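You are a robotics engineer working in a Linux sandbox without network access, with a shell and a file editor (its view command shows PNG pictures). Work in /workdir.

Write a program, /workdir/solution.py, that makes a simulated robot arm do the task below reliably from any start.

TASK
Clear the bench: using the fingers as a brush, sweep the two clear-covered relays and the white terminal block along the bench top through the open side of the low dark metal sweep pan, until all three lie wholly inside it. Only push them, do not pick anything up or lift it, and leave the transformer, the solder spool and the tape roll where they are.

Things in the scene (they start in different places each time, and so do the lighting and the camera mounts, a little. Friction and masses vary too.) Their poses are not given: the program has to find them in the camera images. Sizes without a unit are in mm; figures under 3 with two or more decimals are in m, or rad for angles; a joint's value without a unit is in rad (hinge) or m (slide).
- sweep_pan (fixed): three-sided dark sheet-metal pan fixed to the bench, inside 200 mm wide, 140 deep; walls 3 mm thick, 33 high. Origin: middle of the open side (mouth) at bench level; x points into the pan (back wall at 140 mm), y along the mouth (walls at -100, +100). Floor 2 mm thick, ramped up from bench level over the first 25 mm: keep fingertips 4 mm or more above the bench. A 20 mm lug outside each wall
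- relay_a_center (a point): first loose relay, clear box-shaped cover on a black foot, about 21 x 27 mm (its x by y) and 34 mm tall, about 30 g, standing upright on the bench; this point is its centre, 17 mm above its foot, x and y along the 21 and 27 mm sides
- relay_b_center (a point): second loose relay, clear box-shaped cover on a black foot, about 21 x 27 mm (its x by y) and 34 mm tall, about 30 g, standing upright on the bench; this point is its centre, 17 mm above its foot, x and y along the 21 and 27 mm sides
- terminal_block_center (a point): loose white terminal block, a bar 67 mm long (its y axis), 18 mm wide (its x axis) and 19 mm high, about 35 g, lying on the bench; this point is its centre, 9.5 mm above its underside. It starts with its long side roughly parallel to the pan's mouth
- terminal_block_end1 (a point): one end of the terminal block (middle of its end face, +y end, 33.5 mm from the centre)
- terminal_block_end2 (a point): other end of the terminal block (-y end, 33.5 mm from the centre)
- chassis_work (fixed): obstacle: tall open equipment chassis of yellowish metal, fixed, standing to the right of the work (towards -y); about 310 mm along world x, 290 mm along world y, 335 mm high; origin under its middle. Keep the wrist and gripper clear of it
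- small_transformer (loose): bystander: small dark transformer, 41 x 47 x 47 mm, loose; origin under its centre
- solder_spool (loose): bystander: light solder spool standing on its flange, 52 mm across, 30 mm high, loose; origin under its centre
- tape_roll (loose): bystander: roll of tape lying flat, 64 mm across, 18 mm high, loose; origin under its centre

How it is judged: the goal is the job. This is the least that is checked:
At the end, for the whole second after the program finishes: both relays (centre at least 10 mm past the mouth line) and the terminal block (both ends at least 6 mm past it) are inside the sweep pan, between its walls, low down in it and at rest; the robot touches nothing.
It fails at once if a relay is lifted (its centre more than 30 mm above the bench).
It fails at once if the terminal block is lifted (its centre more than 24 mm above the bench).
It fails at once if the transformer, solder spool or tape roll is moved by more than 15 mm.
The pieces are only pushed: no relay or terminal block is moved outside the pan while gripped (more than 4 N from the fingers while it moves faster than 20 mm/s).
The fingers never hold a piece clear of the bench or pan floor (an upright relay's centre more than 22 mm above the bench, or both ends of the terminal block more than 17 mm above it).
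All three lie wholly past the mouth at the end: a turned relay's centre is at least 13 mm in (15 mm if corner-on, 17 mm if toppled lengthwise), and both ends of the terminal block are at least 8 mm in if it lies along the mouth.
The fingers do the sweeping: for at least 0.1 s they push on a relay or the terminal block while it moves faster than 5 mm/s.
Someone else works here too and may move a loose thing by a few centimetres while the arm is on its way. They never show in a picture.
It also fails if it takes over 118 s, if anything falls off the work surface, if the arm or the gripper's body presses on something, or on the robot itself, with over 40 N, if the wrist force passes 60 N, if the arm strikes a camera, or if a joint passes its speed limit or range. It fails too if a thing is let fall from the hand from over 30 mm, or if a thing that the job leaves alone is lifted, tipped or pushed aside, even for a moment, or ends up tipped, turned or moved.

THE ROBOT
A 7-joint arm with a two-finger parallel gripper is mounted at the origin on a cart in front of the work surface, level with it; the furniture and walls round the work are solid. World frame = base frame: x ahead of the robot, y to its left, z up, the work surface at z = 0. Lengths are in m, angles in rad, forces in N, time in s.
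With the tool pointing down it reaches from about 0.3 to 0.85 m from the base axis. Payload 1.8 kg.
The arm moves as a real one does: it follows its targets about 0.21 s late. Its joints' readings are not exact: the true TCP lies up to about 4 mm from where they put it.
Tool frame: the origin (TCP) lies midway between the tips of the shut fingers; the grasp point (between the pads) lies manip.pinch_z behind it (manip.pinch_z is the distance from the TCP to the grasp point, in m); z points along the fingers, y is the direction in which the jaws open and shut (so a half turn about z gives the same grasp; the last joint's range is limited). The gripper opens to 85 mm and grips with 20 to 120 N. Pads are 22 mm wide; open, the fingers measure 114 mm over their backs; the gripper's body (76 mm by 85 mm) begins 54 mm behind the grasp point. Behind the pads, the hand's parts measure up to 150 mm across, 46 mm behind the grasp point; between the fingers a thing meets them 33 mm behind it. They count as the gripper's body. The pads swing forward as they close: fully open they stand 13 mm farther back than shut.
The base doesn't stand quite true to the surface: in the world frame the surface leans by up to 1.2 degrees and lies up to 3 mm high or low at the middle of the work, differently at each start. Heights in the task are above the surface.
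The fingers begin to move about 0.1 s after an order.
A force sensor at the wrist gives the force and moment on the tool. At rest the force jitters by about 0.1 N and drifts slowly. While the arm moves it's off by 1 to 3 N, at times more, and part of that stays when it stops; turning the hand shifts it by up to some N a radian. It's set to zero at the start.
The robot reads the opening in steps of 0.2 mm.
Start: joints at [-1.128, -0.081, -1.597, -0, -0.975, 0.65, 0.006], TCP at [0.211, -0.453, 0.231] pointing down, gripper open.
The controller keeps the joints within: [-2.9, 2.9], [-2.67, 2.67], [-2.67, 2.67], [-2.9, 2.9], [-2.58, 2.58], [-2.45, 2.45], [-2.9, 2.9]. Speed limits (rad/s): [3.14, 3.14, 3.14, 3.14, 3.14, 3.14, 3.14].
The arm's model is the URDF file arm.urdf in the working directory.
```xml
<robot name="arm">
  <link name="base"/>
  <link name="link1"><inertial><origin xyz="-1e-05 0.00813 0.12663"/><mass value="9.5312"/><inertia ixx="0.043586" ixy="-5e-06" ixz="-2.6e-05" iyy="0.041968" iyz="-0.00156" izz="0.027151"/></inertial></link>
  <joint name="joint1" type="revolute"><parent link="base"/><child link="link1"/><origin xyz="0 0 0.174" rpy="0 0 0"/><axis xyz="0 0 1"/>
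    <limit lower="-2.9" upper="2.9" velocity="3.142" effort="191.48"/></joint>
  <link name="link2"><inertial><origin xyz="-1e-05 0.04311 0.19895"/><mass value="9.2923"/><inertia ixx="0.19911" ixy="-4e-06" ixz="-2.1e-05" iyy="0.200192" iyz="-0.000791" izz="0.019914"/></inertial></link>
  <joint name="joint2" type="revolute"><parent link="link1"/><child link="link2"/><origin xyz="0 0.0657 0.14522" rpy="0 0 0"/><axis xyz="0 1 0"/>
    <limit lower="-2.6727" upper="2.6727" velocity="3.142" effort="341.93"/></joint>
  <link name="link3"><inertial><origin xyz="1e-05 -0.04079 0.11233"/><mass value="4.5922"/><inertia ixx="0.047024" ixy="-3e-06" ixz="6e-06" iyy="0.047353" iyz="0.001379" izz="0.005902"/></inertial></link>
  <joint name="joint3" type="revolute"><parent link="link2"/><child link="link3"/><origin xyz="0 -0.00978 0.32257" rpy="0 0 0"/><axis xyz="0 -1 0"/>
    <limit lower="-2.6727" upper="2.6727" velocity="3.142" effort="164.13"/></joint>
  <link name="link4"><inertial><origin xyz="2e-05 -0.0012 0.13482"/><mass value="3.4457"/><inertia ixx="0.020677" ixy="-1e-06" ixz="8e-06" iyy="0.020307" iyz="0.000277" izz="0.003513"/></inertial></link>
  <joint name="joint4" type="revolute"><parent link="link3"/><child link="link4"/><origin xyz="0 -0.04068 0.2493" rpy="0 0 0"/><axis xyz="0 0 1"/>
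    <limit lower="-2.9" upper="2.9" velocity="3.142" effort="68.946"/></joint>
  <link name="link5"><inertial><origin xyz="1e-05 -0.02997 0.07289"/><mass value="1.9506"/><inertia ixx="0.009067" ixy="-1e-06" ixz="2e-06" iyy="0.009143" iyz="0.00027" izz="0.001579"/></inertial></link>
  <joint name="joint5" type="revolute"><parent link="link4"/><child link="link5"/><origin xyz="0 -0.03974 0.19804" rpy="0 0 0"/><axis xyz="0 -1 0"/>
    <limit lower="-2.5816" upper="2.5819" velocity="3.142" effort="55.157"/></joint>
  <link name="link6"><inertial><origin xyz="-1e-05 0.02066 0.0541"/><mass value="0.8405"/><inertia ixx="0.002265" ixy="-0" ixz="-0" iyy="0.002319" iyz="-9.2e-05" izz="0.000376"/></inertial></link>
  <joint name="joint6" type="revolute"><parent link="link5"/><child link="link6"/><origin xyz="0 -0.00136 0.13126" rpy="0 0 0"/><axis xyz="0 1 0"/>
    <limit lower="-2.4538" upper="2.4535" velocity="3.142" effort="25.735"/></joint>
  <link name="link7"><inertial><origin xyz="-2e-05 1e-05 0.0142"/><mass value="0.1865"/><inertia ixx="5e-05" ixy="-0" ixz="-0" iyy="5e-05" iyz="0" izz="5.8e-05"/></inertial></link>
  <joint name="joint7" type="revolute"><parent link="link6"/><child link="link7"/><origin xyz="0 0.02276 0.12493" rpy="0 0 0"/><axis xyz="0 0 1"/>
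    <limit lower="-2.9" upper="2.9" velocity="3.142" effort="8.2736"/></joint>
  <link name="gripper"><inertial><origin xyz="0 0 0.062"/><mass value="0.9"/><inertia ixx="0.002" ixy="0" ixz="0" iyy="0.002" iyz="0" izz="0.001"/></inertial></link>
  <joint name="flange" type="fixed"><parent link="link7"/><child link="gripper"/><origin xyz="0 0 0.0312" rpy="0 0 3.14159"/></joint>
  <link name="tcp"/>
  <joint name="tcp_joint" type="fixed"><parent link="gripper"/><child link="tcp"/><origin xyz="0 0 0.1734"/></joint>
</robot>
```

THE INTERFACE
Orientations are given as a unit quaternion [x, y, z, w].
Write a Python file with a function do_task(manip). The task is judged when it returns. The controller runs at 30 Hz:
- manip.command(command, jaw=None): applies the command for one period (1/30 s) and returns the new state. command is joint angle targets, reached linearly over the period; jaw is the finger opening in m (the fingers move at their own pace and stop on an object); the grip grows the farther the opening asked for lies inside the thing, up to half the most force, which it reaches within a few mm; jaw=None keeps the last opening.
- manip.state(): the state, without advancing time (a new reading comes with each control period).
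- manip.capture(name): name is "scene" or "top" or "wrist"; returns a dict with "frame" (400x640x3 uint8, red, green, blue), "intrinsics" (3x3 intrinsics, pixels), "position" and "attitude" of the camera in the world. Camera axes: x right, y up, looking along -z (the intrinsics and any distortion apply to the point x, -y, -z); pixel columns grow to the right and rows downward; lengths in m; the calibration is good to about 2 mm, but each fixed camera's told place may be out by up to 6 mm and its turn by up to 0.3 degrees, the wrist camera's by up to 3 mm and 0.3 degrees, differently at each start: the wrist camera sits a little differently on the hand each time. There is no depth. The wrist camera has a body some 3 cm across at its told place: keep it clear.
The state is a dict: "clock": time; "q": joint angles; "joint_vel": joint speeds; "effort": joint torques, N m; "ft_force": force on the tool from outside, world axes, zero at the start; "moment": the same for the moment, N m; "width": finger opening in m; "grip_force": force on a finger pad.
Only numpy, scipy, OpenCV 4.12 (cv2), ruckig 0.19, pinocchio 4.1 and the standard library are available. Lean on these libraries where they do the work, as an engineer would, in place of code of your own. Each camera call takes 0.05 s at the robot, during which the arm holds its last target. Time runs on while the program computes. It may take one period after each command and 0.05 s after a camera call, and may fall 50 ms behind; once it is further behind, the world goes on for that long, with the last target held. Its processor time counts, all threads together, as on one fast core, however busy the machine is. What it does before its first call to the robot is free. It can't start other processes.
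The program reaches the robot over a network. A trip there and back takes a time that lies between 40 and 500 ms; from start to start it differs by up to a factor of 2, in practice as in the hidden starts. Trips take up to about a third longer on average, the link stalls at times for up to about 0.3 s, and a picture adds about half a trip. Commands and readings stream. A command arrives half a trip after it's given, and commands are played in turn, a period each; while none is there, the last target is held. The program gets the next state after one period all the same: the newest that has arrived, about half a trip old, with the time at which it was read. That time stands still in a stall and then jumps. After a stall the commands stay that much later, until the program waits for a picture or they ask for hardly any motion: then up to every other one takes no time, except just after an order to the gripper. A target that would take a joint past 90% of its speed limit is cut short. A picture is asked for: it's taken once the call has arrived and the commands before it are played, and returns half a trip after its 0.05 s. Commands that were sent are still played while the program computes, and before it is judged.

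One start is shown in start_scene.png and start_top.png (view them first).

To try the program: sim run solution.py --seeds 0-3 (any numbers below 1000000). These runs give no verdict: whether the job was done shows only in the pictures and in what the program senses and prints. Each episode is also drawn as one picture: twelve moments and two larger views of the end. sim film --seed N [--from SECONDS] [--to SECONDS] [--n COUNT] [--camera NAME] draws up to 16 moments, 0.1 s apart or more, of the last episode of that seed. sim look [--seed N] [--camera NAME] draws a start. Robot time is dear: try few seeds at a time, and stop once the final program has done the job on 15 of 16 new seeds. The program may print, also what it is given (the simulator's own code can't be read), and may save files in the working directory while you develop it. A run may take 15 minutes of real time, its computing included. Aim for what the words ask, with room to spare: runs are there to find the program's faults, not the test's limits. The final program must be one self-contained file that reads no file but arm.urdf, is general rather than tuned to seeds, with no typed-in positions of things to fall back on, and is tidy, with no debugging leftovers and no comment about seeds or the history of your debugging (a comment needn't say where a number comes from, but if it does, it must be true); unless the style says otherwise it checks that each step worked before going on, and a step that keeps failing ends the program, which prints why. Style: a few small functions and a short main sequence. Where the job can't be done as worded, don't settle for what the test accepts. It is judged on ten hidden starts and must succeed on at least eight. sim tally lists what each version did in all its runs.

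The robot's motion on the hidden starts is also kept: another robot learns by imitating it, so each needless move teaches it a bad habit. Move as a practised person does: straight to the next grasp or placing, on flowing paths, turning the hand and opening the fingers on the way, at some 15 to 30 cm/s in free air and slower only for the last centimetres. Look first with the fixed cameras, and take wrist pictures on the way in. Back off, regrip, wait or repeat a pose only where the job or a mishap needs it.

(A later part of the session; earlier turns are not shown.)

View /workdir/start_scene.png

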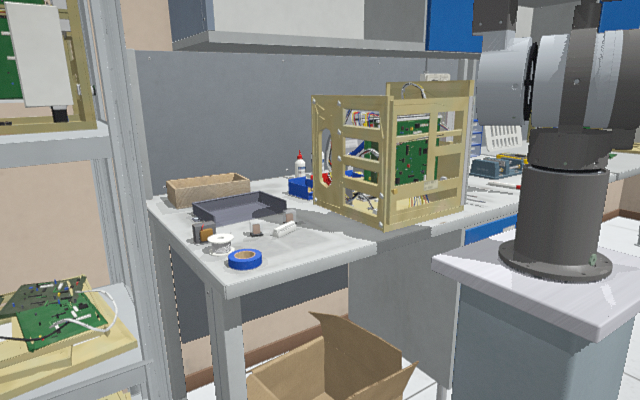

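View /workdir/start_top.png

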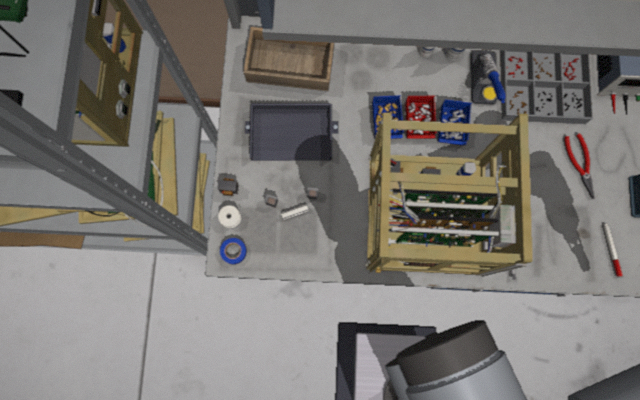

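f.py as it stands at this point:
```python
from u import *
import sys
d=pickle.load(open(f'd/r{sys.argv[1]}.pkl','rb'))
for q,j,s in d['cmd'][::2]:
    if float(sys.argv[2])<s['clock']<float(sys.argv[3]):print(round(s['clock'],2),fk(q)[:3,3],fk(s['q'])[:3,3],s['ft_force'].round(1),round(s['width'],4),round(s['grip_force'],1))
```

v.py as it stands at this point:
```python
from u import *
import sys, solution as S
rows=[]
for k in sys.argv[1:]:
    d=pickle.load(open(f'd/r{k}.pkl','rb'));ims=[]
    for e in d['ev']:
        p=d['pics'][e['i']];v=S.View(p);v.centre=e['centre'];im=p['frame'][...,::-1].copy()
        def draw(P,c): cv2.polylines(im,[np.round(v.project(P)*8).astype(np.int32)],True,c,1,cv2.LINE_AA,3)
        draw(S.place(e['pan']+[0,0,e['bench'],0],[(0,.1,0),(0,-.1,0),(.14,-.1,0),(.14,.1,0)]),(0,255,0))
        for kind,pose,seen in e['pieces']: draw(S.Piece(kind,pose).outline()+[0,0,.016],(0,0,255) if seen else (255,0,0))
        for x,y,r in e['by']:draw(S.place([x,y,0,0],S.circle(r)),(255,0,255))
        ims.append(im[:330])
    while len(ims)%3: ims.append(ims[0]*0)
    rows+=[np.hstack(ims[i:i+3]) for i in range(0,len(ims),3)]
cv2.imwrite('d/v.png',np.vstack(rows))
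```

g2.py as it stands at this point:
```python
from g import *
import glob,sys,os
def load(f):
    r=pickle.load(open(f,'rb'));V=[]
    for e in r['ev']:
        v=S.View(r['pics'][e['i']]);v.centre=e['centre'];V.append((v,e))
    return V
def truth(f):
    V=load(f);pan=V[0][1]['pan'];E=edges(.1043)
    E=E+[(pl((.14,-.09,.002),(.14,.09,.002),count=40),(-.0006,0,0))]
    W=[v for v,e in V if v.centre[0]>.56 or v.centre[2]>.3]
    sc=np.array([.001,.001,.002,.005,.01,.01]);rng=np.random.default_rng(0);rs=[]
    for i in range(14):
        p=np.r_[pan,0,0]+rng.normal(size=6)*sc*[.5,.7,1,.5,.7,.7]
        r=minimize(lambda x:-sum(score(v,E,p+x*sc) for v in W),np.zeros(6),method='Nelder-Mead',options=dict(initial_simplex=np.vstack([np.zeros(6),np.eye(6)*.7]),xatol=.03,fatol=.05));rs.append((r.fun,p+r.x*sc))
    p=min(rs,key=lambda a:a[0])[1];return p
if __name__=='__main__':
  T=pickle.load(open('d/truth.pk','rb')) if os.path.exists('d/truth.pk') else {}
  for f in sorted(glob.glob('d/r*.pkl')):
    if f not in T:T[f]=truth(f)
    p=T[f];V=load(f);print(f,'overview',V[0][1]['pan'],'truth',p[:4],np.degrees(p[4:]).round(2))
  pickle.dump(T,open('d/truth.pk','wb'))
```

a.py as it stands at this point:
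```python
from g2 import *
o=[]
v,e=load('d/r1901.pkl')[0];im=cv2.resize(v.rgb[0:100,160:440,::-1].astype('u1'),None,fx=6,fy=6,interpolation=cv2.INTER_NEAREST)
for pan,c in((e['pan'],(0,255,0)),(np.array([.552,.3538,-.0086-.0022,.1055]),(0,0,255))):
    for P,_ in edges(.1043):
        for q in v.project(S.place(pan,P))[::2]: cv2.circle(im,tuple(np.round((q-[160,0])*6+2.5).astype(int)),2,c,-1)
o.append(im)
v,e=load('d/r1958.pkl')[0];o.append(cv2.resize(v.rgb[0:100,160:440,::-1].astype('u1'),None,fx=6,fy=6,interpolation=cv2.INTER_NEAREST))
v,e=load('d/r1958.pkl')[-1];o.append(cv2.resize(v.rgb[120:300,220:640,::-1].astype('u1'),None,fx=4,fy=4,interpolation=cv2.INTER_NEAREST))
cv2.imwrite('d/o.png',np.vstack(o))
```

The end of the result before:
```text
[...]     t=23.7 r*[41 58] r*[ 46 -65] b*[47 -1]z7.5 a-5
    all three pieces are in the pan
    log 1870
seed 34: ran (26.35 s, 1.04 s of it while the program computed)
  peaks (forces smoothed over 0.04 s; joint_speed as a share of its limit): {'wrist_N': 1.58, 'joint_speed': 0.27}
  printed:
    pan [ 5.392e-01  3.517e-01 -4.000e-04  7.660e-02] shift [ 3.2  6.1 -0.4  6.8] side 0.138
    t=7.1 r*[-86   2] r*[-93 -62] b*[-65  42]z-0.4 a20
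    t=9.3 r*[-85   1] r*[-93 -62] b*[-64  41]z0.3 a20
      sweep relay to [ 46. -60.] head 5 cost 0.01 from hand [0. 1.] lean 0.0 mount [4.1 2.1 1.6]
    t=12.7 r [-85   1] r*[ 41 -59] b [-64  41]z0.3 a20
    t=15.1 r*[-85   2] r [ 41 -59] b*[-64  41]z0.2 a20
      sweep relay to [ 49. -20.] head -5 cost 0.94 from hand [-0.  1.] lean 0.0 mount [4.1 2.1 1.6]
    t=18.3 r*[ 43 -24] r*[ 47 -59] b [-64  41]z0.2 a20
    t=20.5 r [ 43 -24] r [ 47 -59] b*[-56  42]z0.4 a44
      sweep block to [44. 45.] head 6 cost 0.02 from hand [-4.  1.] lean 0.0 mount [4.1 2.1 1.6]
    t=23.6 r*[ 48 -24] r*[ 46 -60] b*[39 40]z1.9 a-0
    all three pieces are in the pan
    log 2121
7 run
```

```bash
cd /workdir; python3 f.py 1495 14.8 18.2; python3 v.py 1495 2121; sim film --seed 31 --from 15.6 --to 18 --n 12 --camera wrist
```

View /workdir/d/v.png

```text
14.82 [0.46   0.3284 0.0158] [0.4505 0.3252 0.066 ] [ 0.   0.1 -0. ] 0.0139 0.0
14.89 [0.4666 0.3291 0.0152] [0.4509 0.3256 0.0658] [-0.  -0.1  0.2] 0.0139 0.0
14.97 [0.4738 0.3299 0.0152] [0.452  0.3268 0.0647] [-0.8  0.1  0.7] 0.0139 0.0
15.04 [0.481  0.3308 0.0153] [0.453  0.3281 0.0607] [0.4 0.2 1.5] 0.0139 0.0
15.11 [0.4882 0.3316 0.0153] [0.4522 0.3279 0.0529] [ 0.2 -0.2  1. ] 0.0139 0.0
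15.13 [0.4954 0.3324 0.0154] [0.4517 0.3277 0.0495] [ 0.  -0.1  0.7] 0.0139 0.0
15.2 [0.5026 0.3332 0.0154] [0.4506 0.3271 0.0403] [-0.   0.7 -0.9] 0.0139 0.0
15.27 [0.5098 0.334  0.0155] [0.4506 0.327  0.032 ] [-0.5 -0.7 -0. ] 0.0139 0.0
15.39 [0.517  0.3348 0.0155] [0.4527 0.3283 0.0202] [ 0.1  0.4 -0.3] 0.0139 0.0
15.46 [0.5241 0.3357 0.0156] [0.4542 0.3271 0.0147] [-0.8 -0.3 -1.2] 0.0139 0.0
15.53 [0.5313 0.3365 0.0156] [0.4594 0.3274 0.0132] [-0.2 -0.2 -1.3] 0.0139 0.0
15.59 [0.5385 0.3373 0.0157] [0.4648 0.3292 0.0141] [-0.5  0.2  0. ] 0.0139 0.0
15.65 [0.5457 0.3381 0.0157] [0.4702 0.3303 0.015 ] [-0.8 -0.2 -0.1] 0.0139 0.0
15.68 [0.5529 0.3389 0.0158] [0.4737 0.3309 0.0153] [-1.1 -0.1  0.3] 0.0139 0.0
15.75 [0.5601 0.3398 0.0158] [0.4813 0.3323 0.0158] [-0.7 -0.   0.2] 0.0139 0.0
15.82 [0.5673 0.3406 0.0159] [0.4883 0.333  0.0159] [-0.2 -0.7  0.5] 0.0139 0.1
15.88 [0.5745 0.3414 0.0159] [0.4941 0.3334 0.0157] [-0.3 -0.5 -0.1] 0.0139 0.1
15.94 [0.5815 0.3422 0.016 ] [0.5009 0.334  0.0154] [-1.4 -0.2  0. ] 0.0139 0.1
16.07 [0.5876 0.3429 0.016 ] [0.5143 0.3354 0.0153] [-0.   0.2  0.4] 0.0139 0.1
16.13 [0.5917 0.3433 0.0161] [0.5214 0.3362 0.0152] [-0.4 -0.1  0.2] 0.0139 0.1
16.18 [0.5937 0.3436 0.0161] [0.5258 0.3367 0.0152] [-0.3  0.3  0.1] 0.0139 0.1
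16.2 [0.5943 0.3436 0.0161] [0.5285 0.3369 0.0151] [-0.1 -0.3  0.3] 0.0139 0.1
17.18 [0.5943 0.3436 0.0161] [0.5941 0.3439 0.0162] [-0.5  0.  -0.2] 0.0139 0.0
17.25 [0.5942 0.3436 0.0162] [0.5942 0.3438 0.0162] [-0.7  0.2 -0.1] 0.0139 0.0
17.32 [0.5932 0.3435 0.0172] [0.5942 0.3438 0.0162] [-0.5  0.2 -0.2] 0.0139 0.0
17.38 [0.5906 0.3432 0.02  ] [0.5943 0.3438 0.0162] [-0.5 -0.2  0. ] 0.0139 0.0
17.43 [0.5856 0.3427 0.0252] [0.5943 0.3438 0.0162] [-0.6  0.1  0.1] 0.0139 0.0
17.5 [0.5784 0.3418 0.033 ] [0.5943 0.3437 0.0161] [-0.6 -0.2  0.2] 0.0139 0.0
17.57 [0.5697 0.3408 0.0427] [0.5943 0.3437 0.0161] [-0.6  0.  -0.1] 0.0139 0.0
17.63 [0.5607 0.3397 0.0536] [0.5943 0.3437 0.0161] [-0.4  0.  -0.1] 0.0139 0.0
17.7 [0.5524 0.3387 0.0652] [0.5943 0.3437 0.0161] [-0.3  0.3  0. ] 0.0139 0.0
17.77 [0.5448 0.3377 0.0773] [0.5943 0.3437 0.0161] [-0.3  0.  -0.2] 0.0139 0.0
17.83 [0.5377 0.3367 0.0897] [0.5942 0.3436 0.0161] [-0.4  0.1  0.2] 0.0139 0.0
17.9 [0.5309 0.3357 0.1023] [0.5938 0.3433 0.0162] [-0.1  0.3 -0.6] 0.0139 0.0
17.93 [0.5242 0.3347 0.115 ] [0.5931 0.3429 0.017 ] [ 0.2  0.3 -0.6] 0.0139 0.0
18.0 [0.5175 0.3337 0.1276] [0.5905 0.3413 0.0209] [-0.2  0.4 -0.6] 0.0139 0.0
18.07 [0.5107 0.3328 0.1402] [0.5857 0.3399 0.0271] [ 0.4 -0.3 -0.3] 0.0139 0.0
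18.11 [0.504  0.3318 0.1529] [0.5816 0.3396 0.032 ] [ 0.3 -0.1 -1.2] 0.0139 0.0
18.18 [0.4972 0.3308 0.1655] [0.5744 0.3395 0.0413] [ 0.2  0.7 -0.3] 0.0139 0.0
picture: /workdir/pics/part_1_31.png
```

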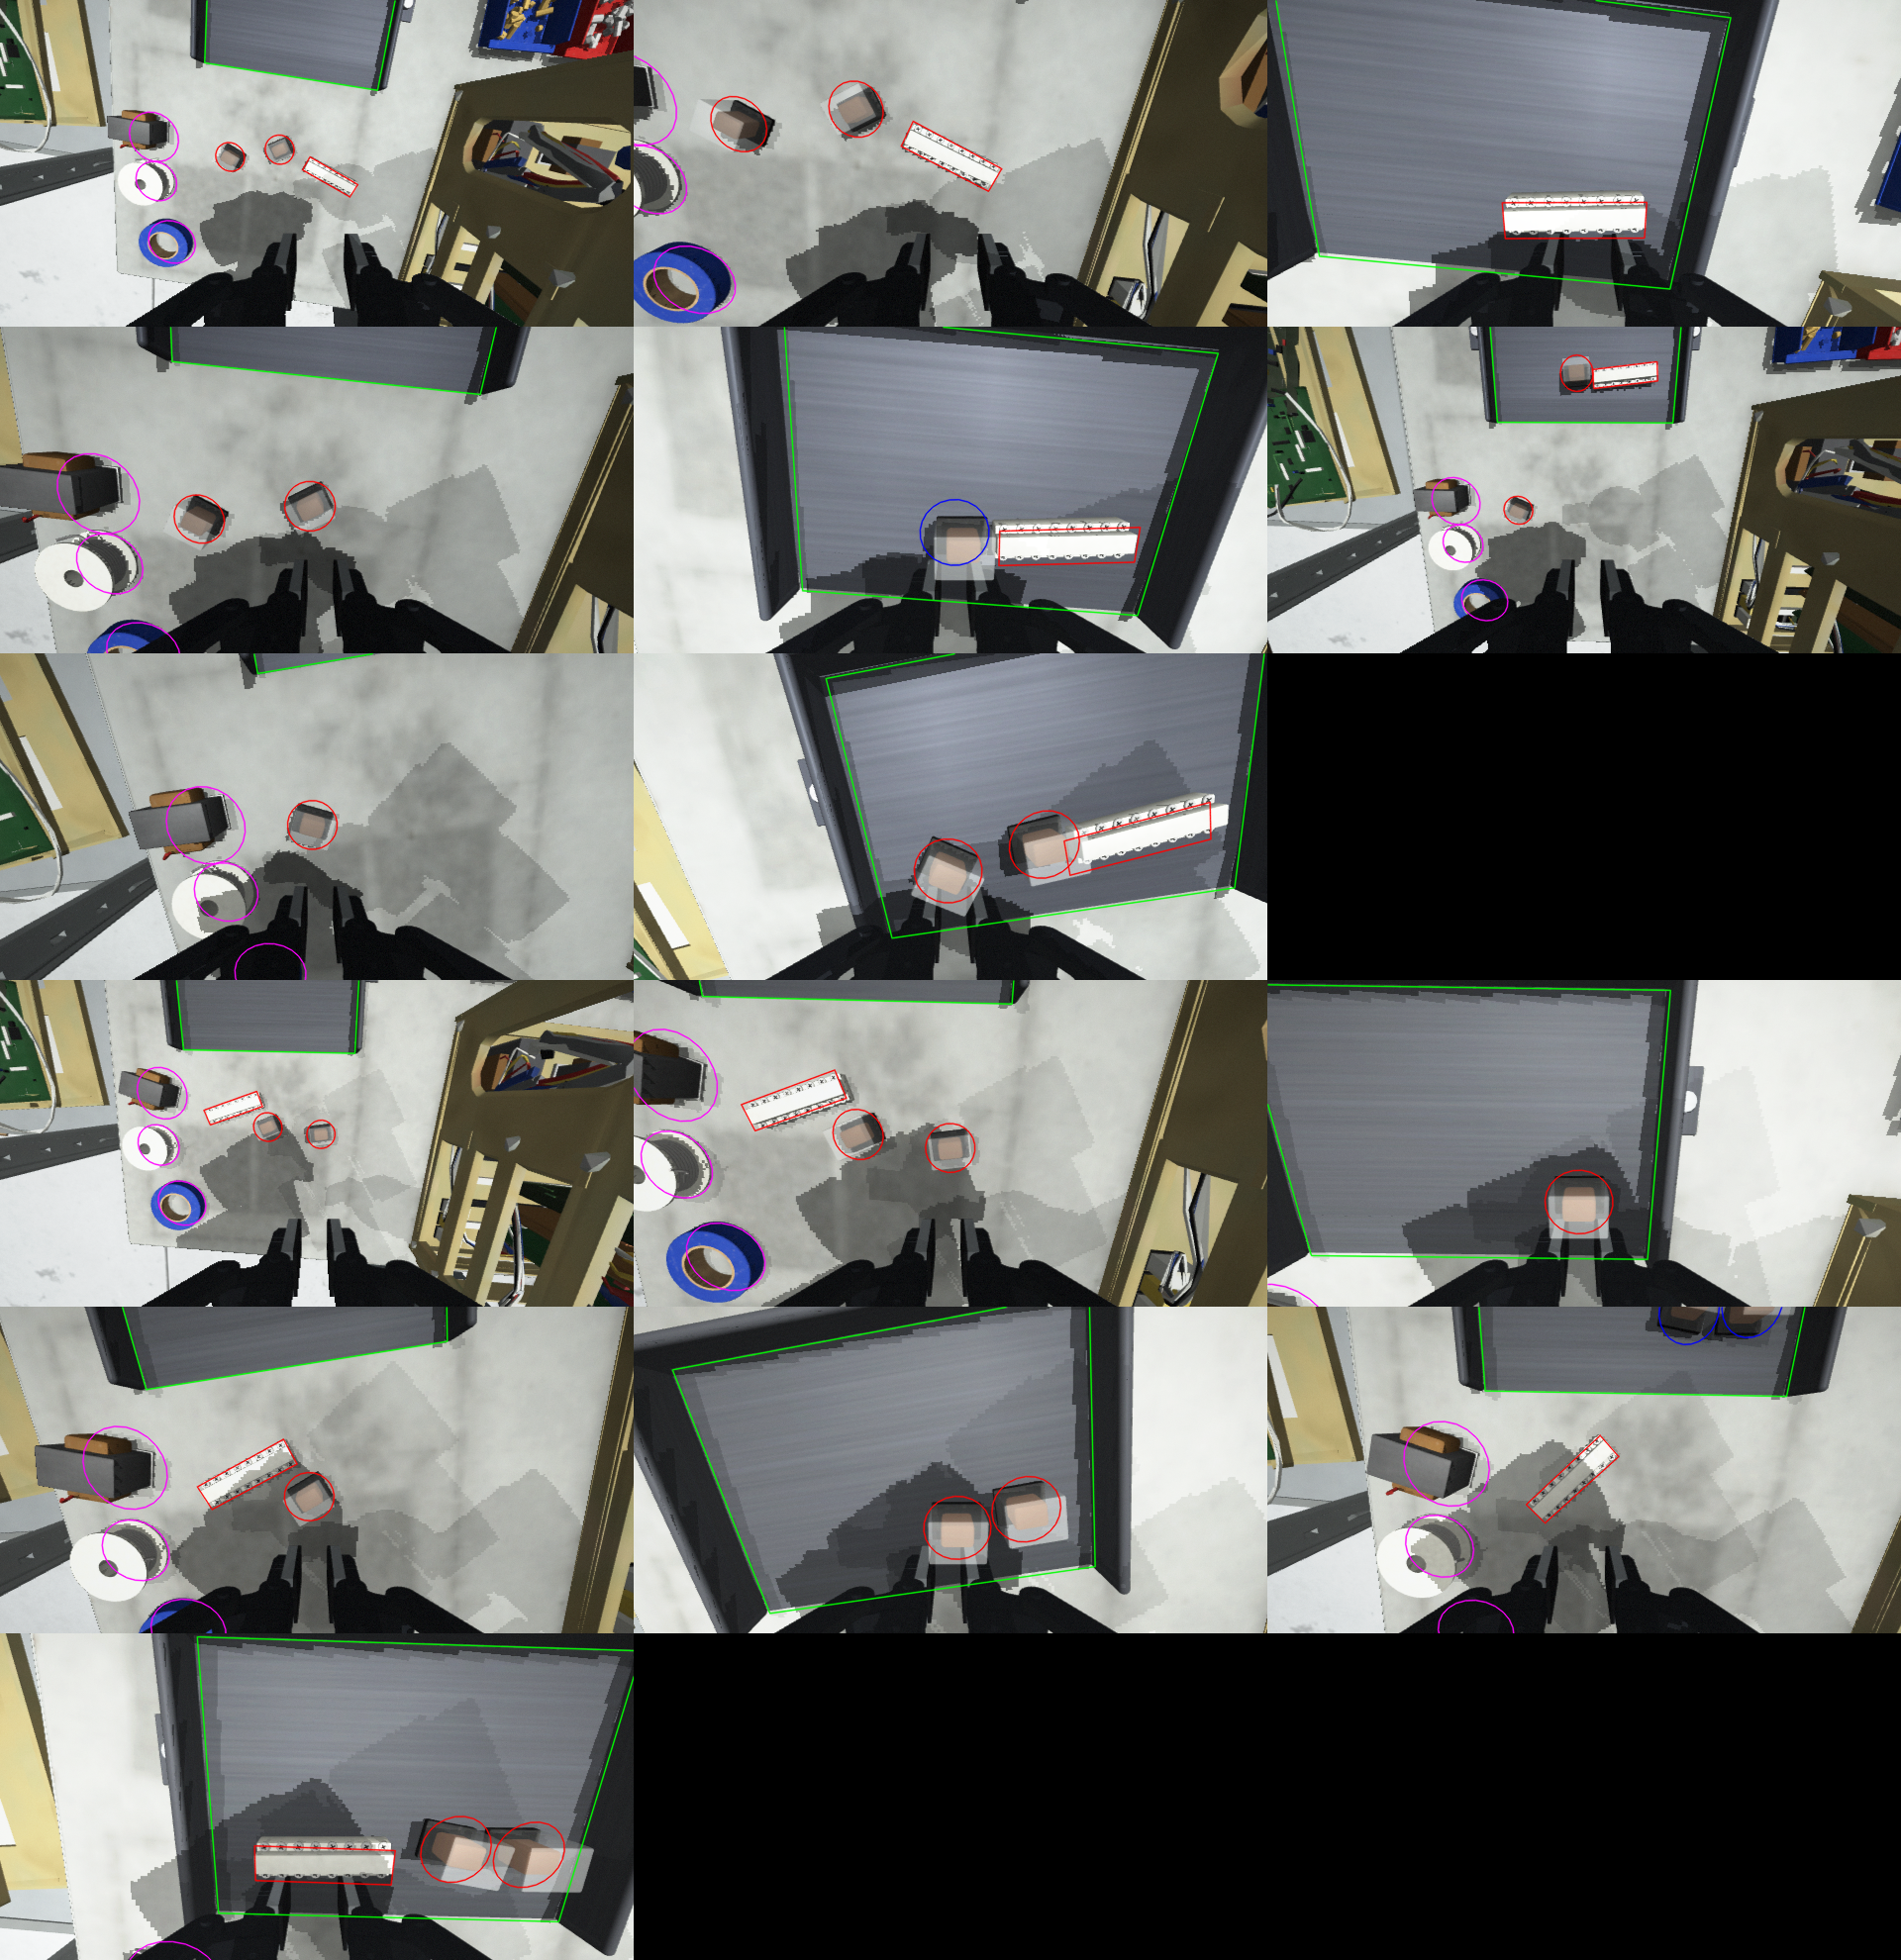

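```bash
cd /workdir; cat > a.py <<'E'
from g2 import *
for f in sorted(glob.glob('d/r*.pkl')):
    r=pickle.load(open(f,'rb'));F=np.array([np.r_[s['clock'],s['ft_force'],s['grip_force']] for q,j,s in r['cmd']]);n=np.linalg.norm(F[:,1:4],axis=1);i=n.argmax()
    V=load(f)
    def white(v):
        p=v.rgb[::4,::4].reshape(-1,3);pk=p.max(1);w=np.median(p[(pk>=np.median(pk))&(np.ptp(p,axis=1)<.15*pk)],0);return w/w.mean()
    w0=white(V[0][0]);o=[]
    for v,e in V:
        for k,pose,seen in e['pieces']:
            if k=='relay' and v.shows(pose[:3]+[0,0,.018]):
                u,w=v.project(pose[:3]+[0,0,.02]).astype(int);c=np.median(v.rgb[w-3:w+4,u-3:u+4].reshape(-1,3),0)/w0;c/=c.sum()+30;o.append((c[0]-c[1],(c[1]-c[2])/(c[0]-c[1])))
    o=np.array(o)
    print(f,F[i].round(1),'maxgrip',F[:,4].max().round(1),'white',w0.round(3),np.abs(np.array([white(v) for v,e in V])-w0).max().round(3),'rg',o[:,0].min().round(3),np.median(o[:,0]).round(3),'hue',np.median(o[:,1]).round(2),o[:,1].max().round(2))
E
python3 a.py; python3 f.py 1495 9.8 13.4
```

```text
d/r1495.pkl [11.  -2.1 -1.   7.   2.8] maxgrip 2.8 white [0.997 1.016 0.987] 0.08 rg 0.036 0.041 hue 0.47 0.53
d/r1725.pkl [ 5.   0.2 -2.1  0.4  0. ] maxgrip 0.4 white [0.993 1.004 1.004] 0.019 rg 0.04 0.059 hue 0.54 0.68
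d/r1792.pkl [21.6 -1.8 -0.6 -1.3  0. ] maxgrip 0.2 white [1.014 1.014 0.971] 0.088 rg 0.043 0.05 hue 0.51 0.55
d/r1800.pkl [20.8 -1.6 -1.2 -1.2  0. ] maxgrip 0.1 white [0.991 1.014 0.995] 0.062 rg 0.035 0.04 hue 0.52 0.66
d/r1806.pkl [ 3.7 -1.8  0.4  1.2  0. ] maxgrip 0.1 white [0.985 1.01  1.005] 0.005 rg 0.046 0.052 hue 0.54 0.6
d/r1824.pkl [ 3.3 -0.3 -0.3  2.2  0. ] maxgrip 0.2 white [0.997 1.006 0.997] 0.017 rg 0.04 0.043 hue 0.66 0.78
d/r1867.pkl [ 5.  -0.3 -0.6 -2.2  0. ] maxgrip 0.4 white [0.985 1.013 1.002] 0.009 rg 0.045 0.055 hue 0.5 0.53
d/r1870.pkl [19.   1.2 -0.1 -1.9  0. ] maxgrip 0.1 white [0.993 1.006 1.001] 0.022 rg 0.037 0.041 hue 0.73 0.85
d/r1901.pkl [16.8  1.   1.4  1.1  0. ] maxgrip 0.1 white [1.003 1.007 0.99 ] 0.036 rg 0.045 0.049 hue 0.54 0.6
d/r1941.pkl [15.8 -1.4 -0.5 -1.5  0. ] maxgrip 0.3 white [0.99 1.01 1.  ] 0.003 rg 0.037 0.041 hue 0.45 0.54
d/r1958.pkl [4.5 1.2 2.1 0.6 0. ] maxgrip 0.1 white [0.983 1.017 1.   ] 0.038 rg 0.048 0.052 hue 0.45 0.51
d/r1977.pkl [ 3.7 -0.5 -1.4 -1.4  0. ] maxgrip 0.1 white [0.988 1.014 0.998] 0.008 rg 0.045 0.048 hue 0.46 0.55
d/r2090.pkl [10.  -1.6 -0.7 -1.4  0. ] maxgrip 0.1 white [0.986 1.013 1.002] 0.012 rg 0.041 0.057 hue 0.59 0.69
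d/r2121.pkl [4.8 0.4 2.5 0.2 0. ] maxgrip 0.3 white [1.003 1.013 0.984] 0.011 rg 0.039 0.043 hue 0.54 0.6
d/r2230.pkl [4.9 1.4 1.2 2.  0. ] maxgrip 0.4 white [0.985 1.01  1.005] 0.024 rg 0.045 0.051 hue 0.51 0.61
d/r2273.pkl [5.5 1.3 1.1 1.7 0. ] maxgrip 0.3 white [1.007 1.013 0.98 ] 0.044 rg 0.042 0.049 hue 0.45 0.51
9.82 [0.4849 0.2677 0.0121] [0.4217 0.2594 0.0373] [ 0.6 -0.5  0.3] 0.0259 0.0
9.88 [0.4921 0.2687 0.0122] [0.4217 0.2594 0.0303] [-0.   0.1 -0.8] 0.0259 0.0
9.95 [0.4993 0.2697 0.0122] [0.4224 0.26   0.0234] [-0.7 -0.3 -0.4] 0.0259 0.0
10.02 [0.5065 0.2707 0.0123] [0.4246 0.2606 0.0179] [0.8 1.3 0.9] 0.0259 0.0
10.07 [0.5137 0.2717 0.0123] [0.4257 0.2591 0.0129] [-1.3 -0.3 -0.3] 0.0259 0.0
10.14 [0.5209 0.2727 0.0123] [0.4304 0.2586 0.0101] [-1.6 -0.6 -0.3] 0.0259 0.0
10.2 [0.5281 0.2737 0.0124] [0.4382 0.2601 0.0105] [-1.3  0.4 -0.3] 0.0259 0.0
10.27 [0.5353 0.2747 0.0124] [0.4474 0.2617 0.0116] [ 0.   1.3 -0.2] 0.0259 0.0
10.33 [0.5425 0.2757 0.0125] [0.4552 0.2628 0.012 ] [-0.6  0.   0.2] 0.0259 0.0
10.4 [0.5497 0.2767 0.0125] [0.4626 0.2642 0.012 ] [-0.8  0.3  0.3] 0.0259 0.1
10.47 [0.557  0.2777 0.0125] [0.4703 0.2655 0.0121] [-0.1 -0.   1.6] 0.0259 0.4
10.53 [0.5642 0.2787 0.0126] [0.4783 0.2668 0.0122] [-0.3 -0.5  1.5] 0.0259 0.5
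10.62 [0.5714 0.2797 0.0126] [0.488  0.2685 0.0124] [-0.8  0.6  1.2] 0.0259 0.8
10.68 [0.5786 0.2807 0.0127] [0.4951 0.2694 0.0125] [-1.1  0.3  2.4] 0.0259 1.3
10.72 [0.5856 0.2817 0.0127] [0.4997 0.27   0.0125] [-1.2  0.2  3.4] 0.0259 1.5
10.77 [0.5916 0.2826 0.0127] [0.5043 0.2707 0.0126] [-0.9  0.3  4.2] 0.0259 1.6
10.83 [0.5958 0.2831 0.0128] [0.5116 0.2717 0.0128] [-0.9 -0.5  5. ] 0.0259 2.0
10.9 [0.5978 0.2834 0.0128] [0.5189 0.2727 0.0129] [-1.5 -0.2  5.1] 0.0259 2.3
10.97 [0.5984 0.2835 0.0128] [0.5271 0.2739 0.013 ] [-1.7  0.1  6. ] 0.0259 2.6
12.01 [0.5984 0.2835 0.0128] [0.5979 0.2834 0.0128] [-0.2  0.1  0.2] 0.0259 0.0
12.01 [0.5983 0.2835 0.0129] [0.5979 0.2834 0.0128] [-0.2  0.1  0.2] 0.0259 0.0
12.17 [0.5975 0.2834 0.0139] [0.5982 0.2835 0.0128] [-0.2 -0.  -0.1] 0.0259 0.0
12.23 [0.5951 0.283  0.0165] [0.5982 0.2835 0.0128] [-0.2  0.  -0.4] 0.0259 0.0
12.3 [0.5907 0.2824 0.0215] [0.5983 0.2835 0.0128] [-0.1  0.  -0. ] 0.0259 0.0
12.35 [0.5842 0.2815 0.0289] [0.5983 0.2835 0.0128] [-0.   0.1 -0. ] 0.0259 0.0
12.42 [0.5761 0.2807 0.0377] [0.5983 0.2835 0.0128] [-0.1  0.1 -0.2] 0.0259 0.0
12.49 [0.5667 0.2806 0.0461] [0.5984 0.2835 0.0128] [-0.3 -0.1 -0. ] 0.0259 0.0
12.56 [0.5564 0.282  0.0527] [0.5984 0.2835 0.0128] [-0.1 -0.   0.1] 0.0259 0.0
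12.62 [0.5452 0.285  0.0571] [0.5984 0.2835 0.0128] [-0.3  0.1  0.1] 0.0259 0.0
12.66 [0.5331 0.2894 0.0595] [0.5983 0.2835 0.0128] [-0.1 -0.  -0.1] 0.0259 0.0
12.7 [0.5205 0.2946 0.0609] [0.5982 0.2834 0.0128] [-0.1 -0.  -0.1] 0.0259 0.0
12.77 [0.5078 0.3002 0.0618] [0.5975 0.283  0.0131] [ 0.3  0.1 -0.7] 0.0259 0.0
12.83 [0.495  0.3057 0.0628] [0.5956 0.282  0.0163] [-0.4  0.3 -1.1] 0.0259 0.0
12.84 [0.4824 0.3112 0.0637] [0.5953 0.2819 0.0169] [-0.3  0.2 -1.1] 0.0259 0.0
12.91 [0.4708 0.3162 0.0646] [0.5916 0.2804 0.0228] [-0.1 -0.4 -1. ] 0.0202 0.0
12.97 [0.4615 0.3203 0.0653] [0.5857 0.2794 0.0301] [-0.1 -0.6 -0.5] 0.0142 0.0
13.18 [0.4551 0.323  0.0657] [0.56   0.2825 0.0533] [-0.7  0.5  0.2] 0.0139 0.0
13.25 [0.4517 0.3245 0.066 ] [0.5492 0.2857 0.0577] [ 0.1 -0.4 -0.5] 0.0139 0.0
13.32 [0.4505 0.325  0.0661] [0.5374 0.2898 0.0607] [-0.3 -0.  -1.4] 0.0139 0.0
13.37 [0.4504 0.3251 0.0661] [0.5285 0.2931 0.0623] [-0.5 -0.6 -0.2] 0.0139 0.0
```

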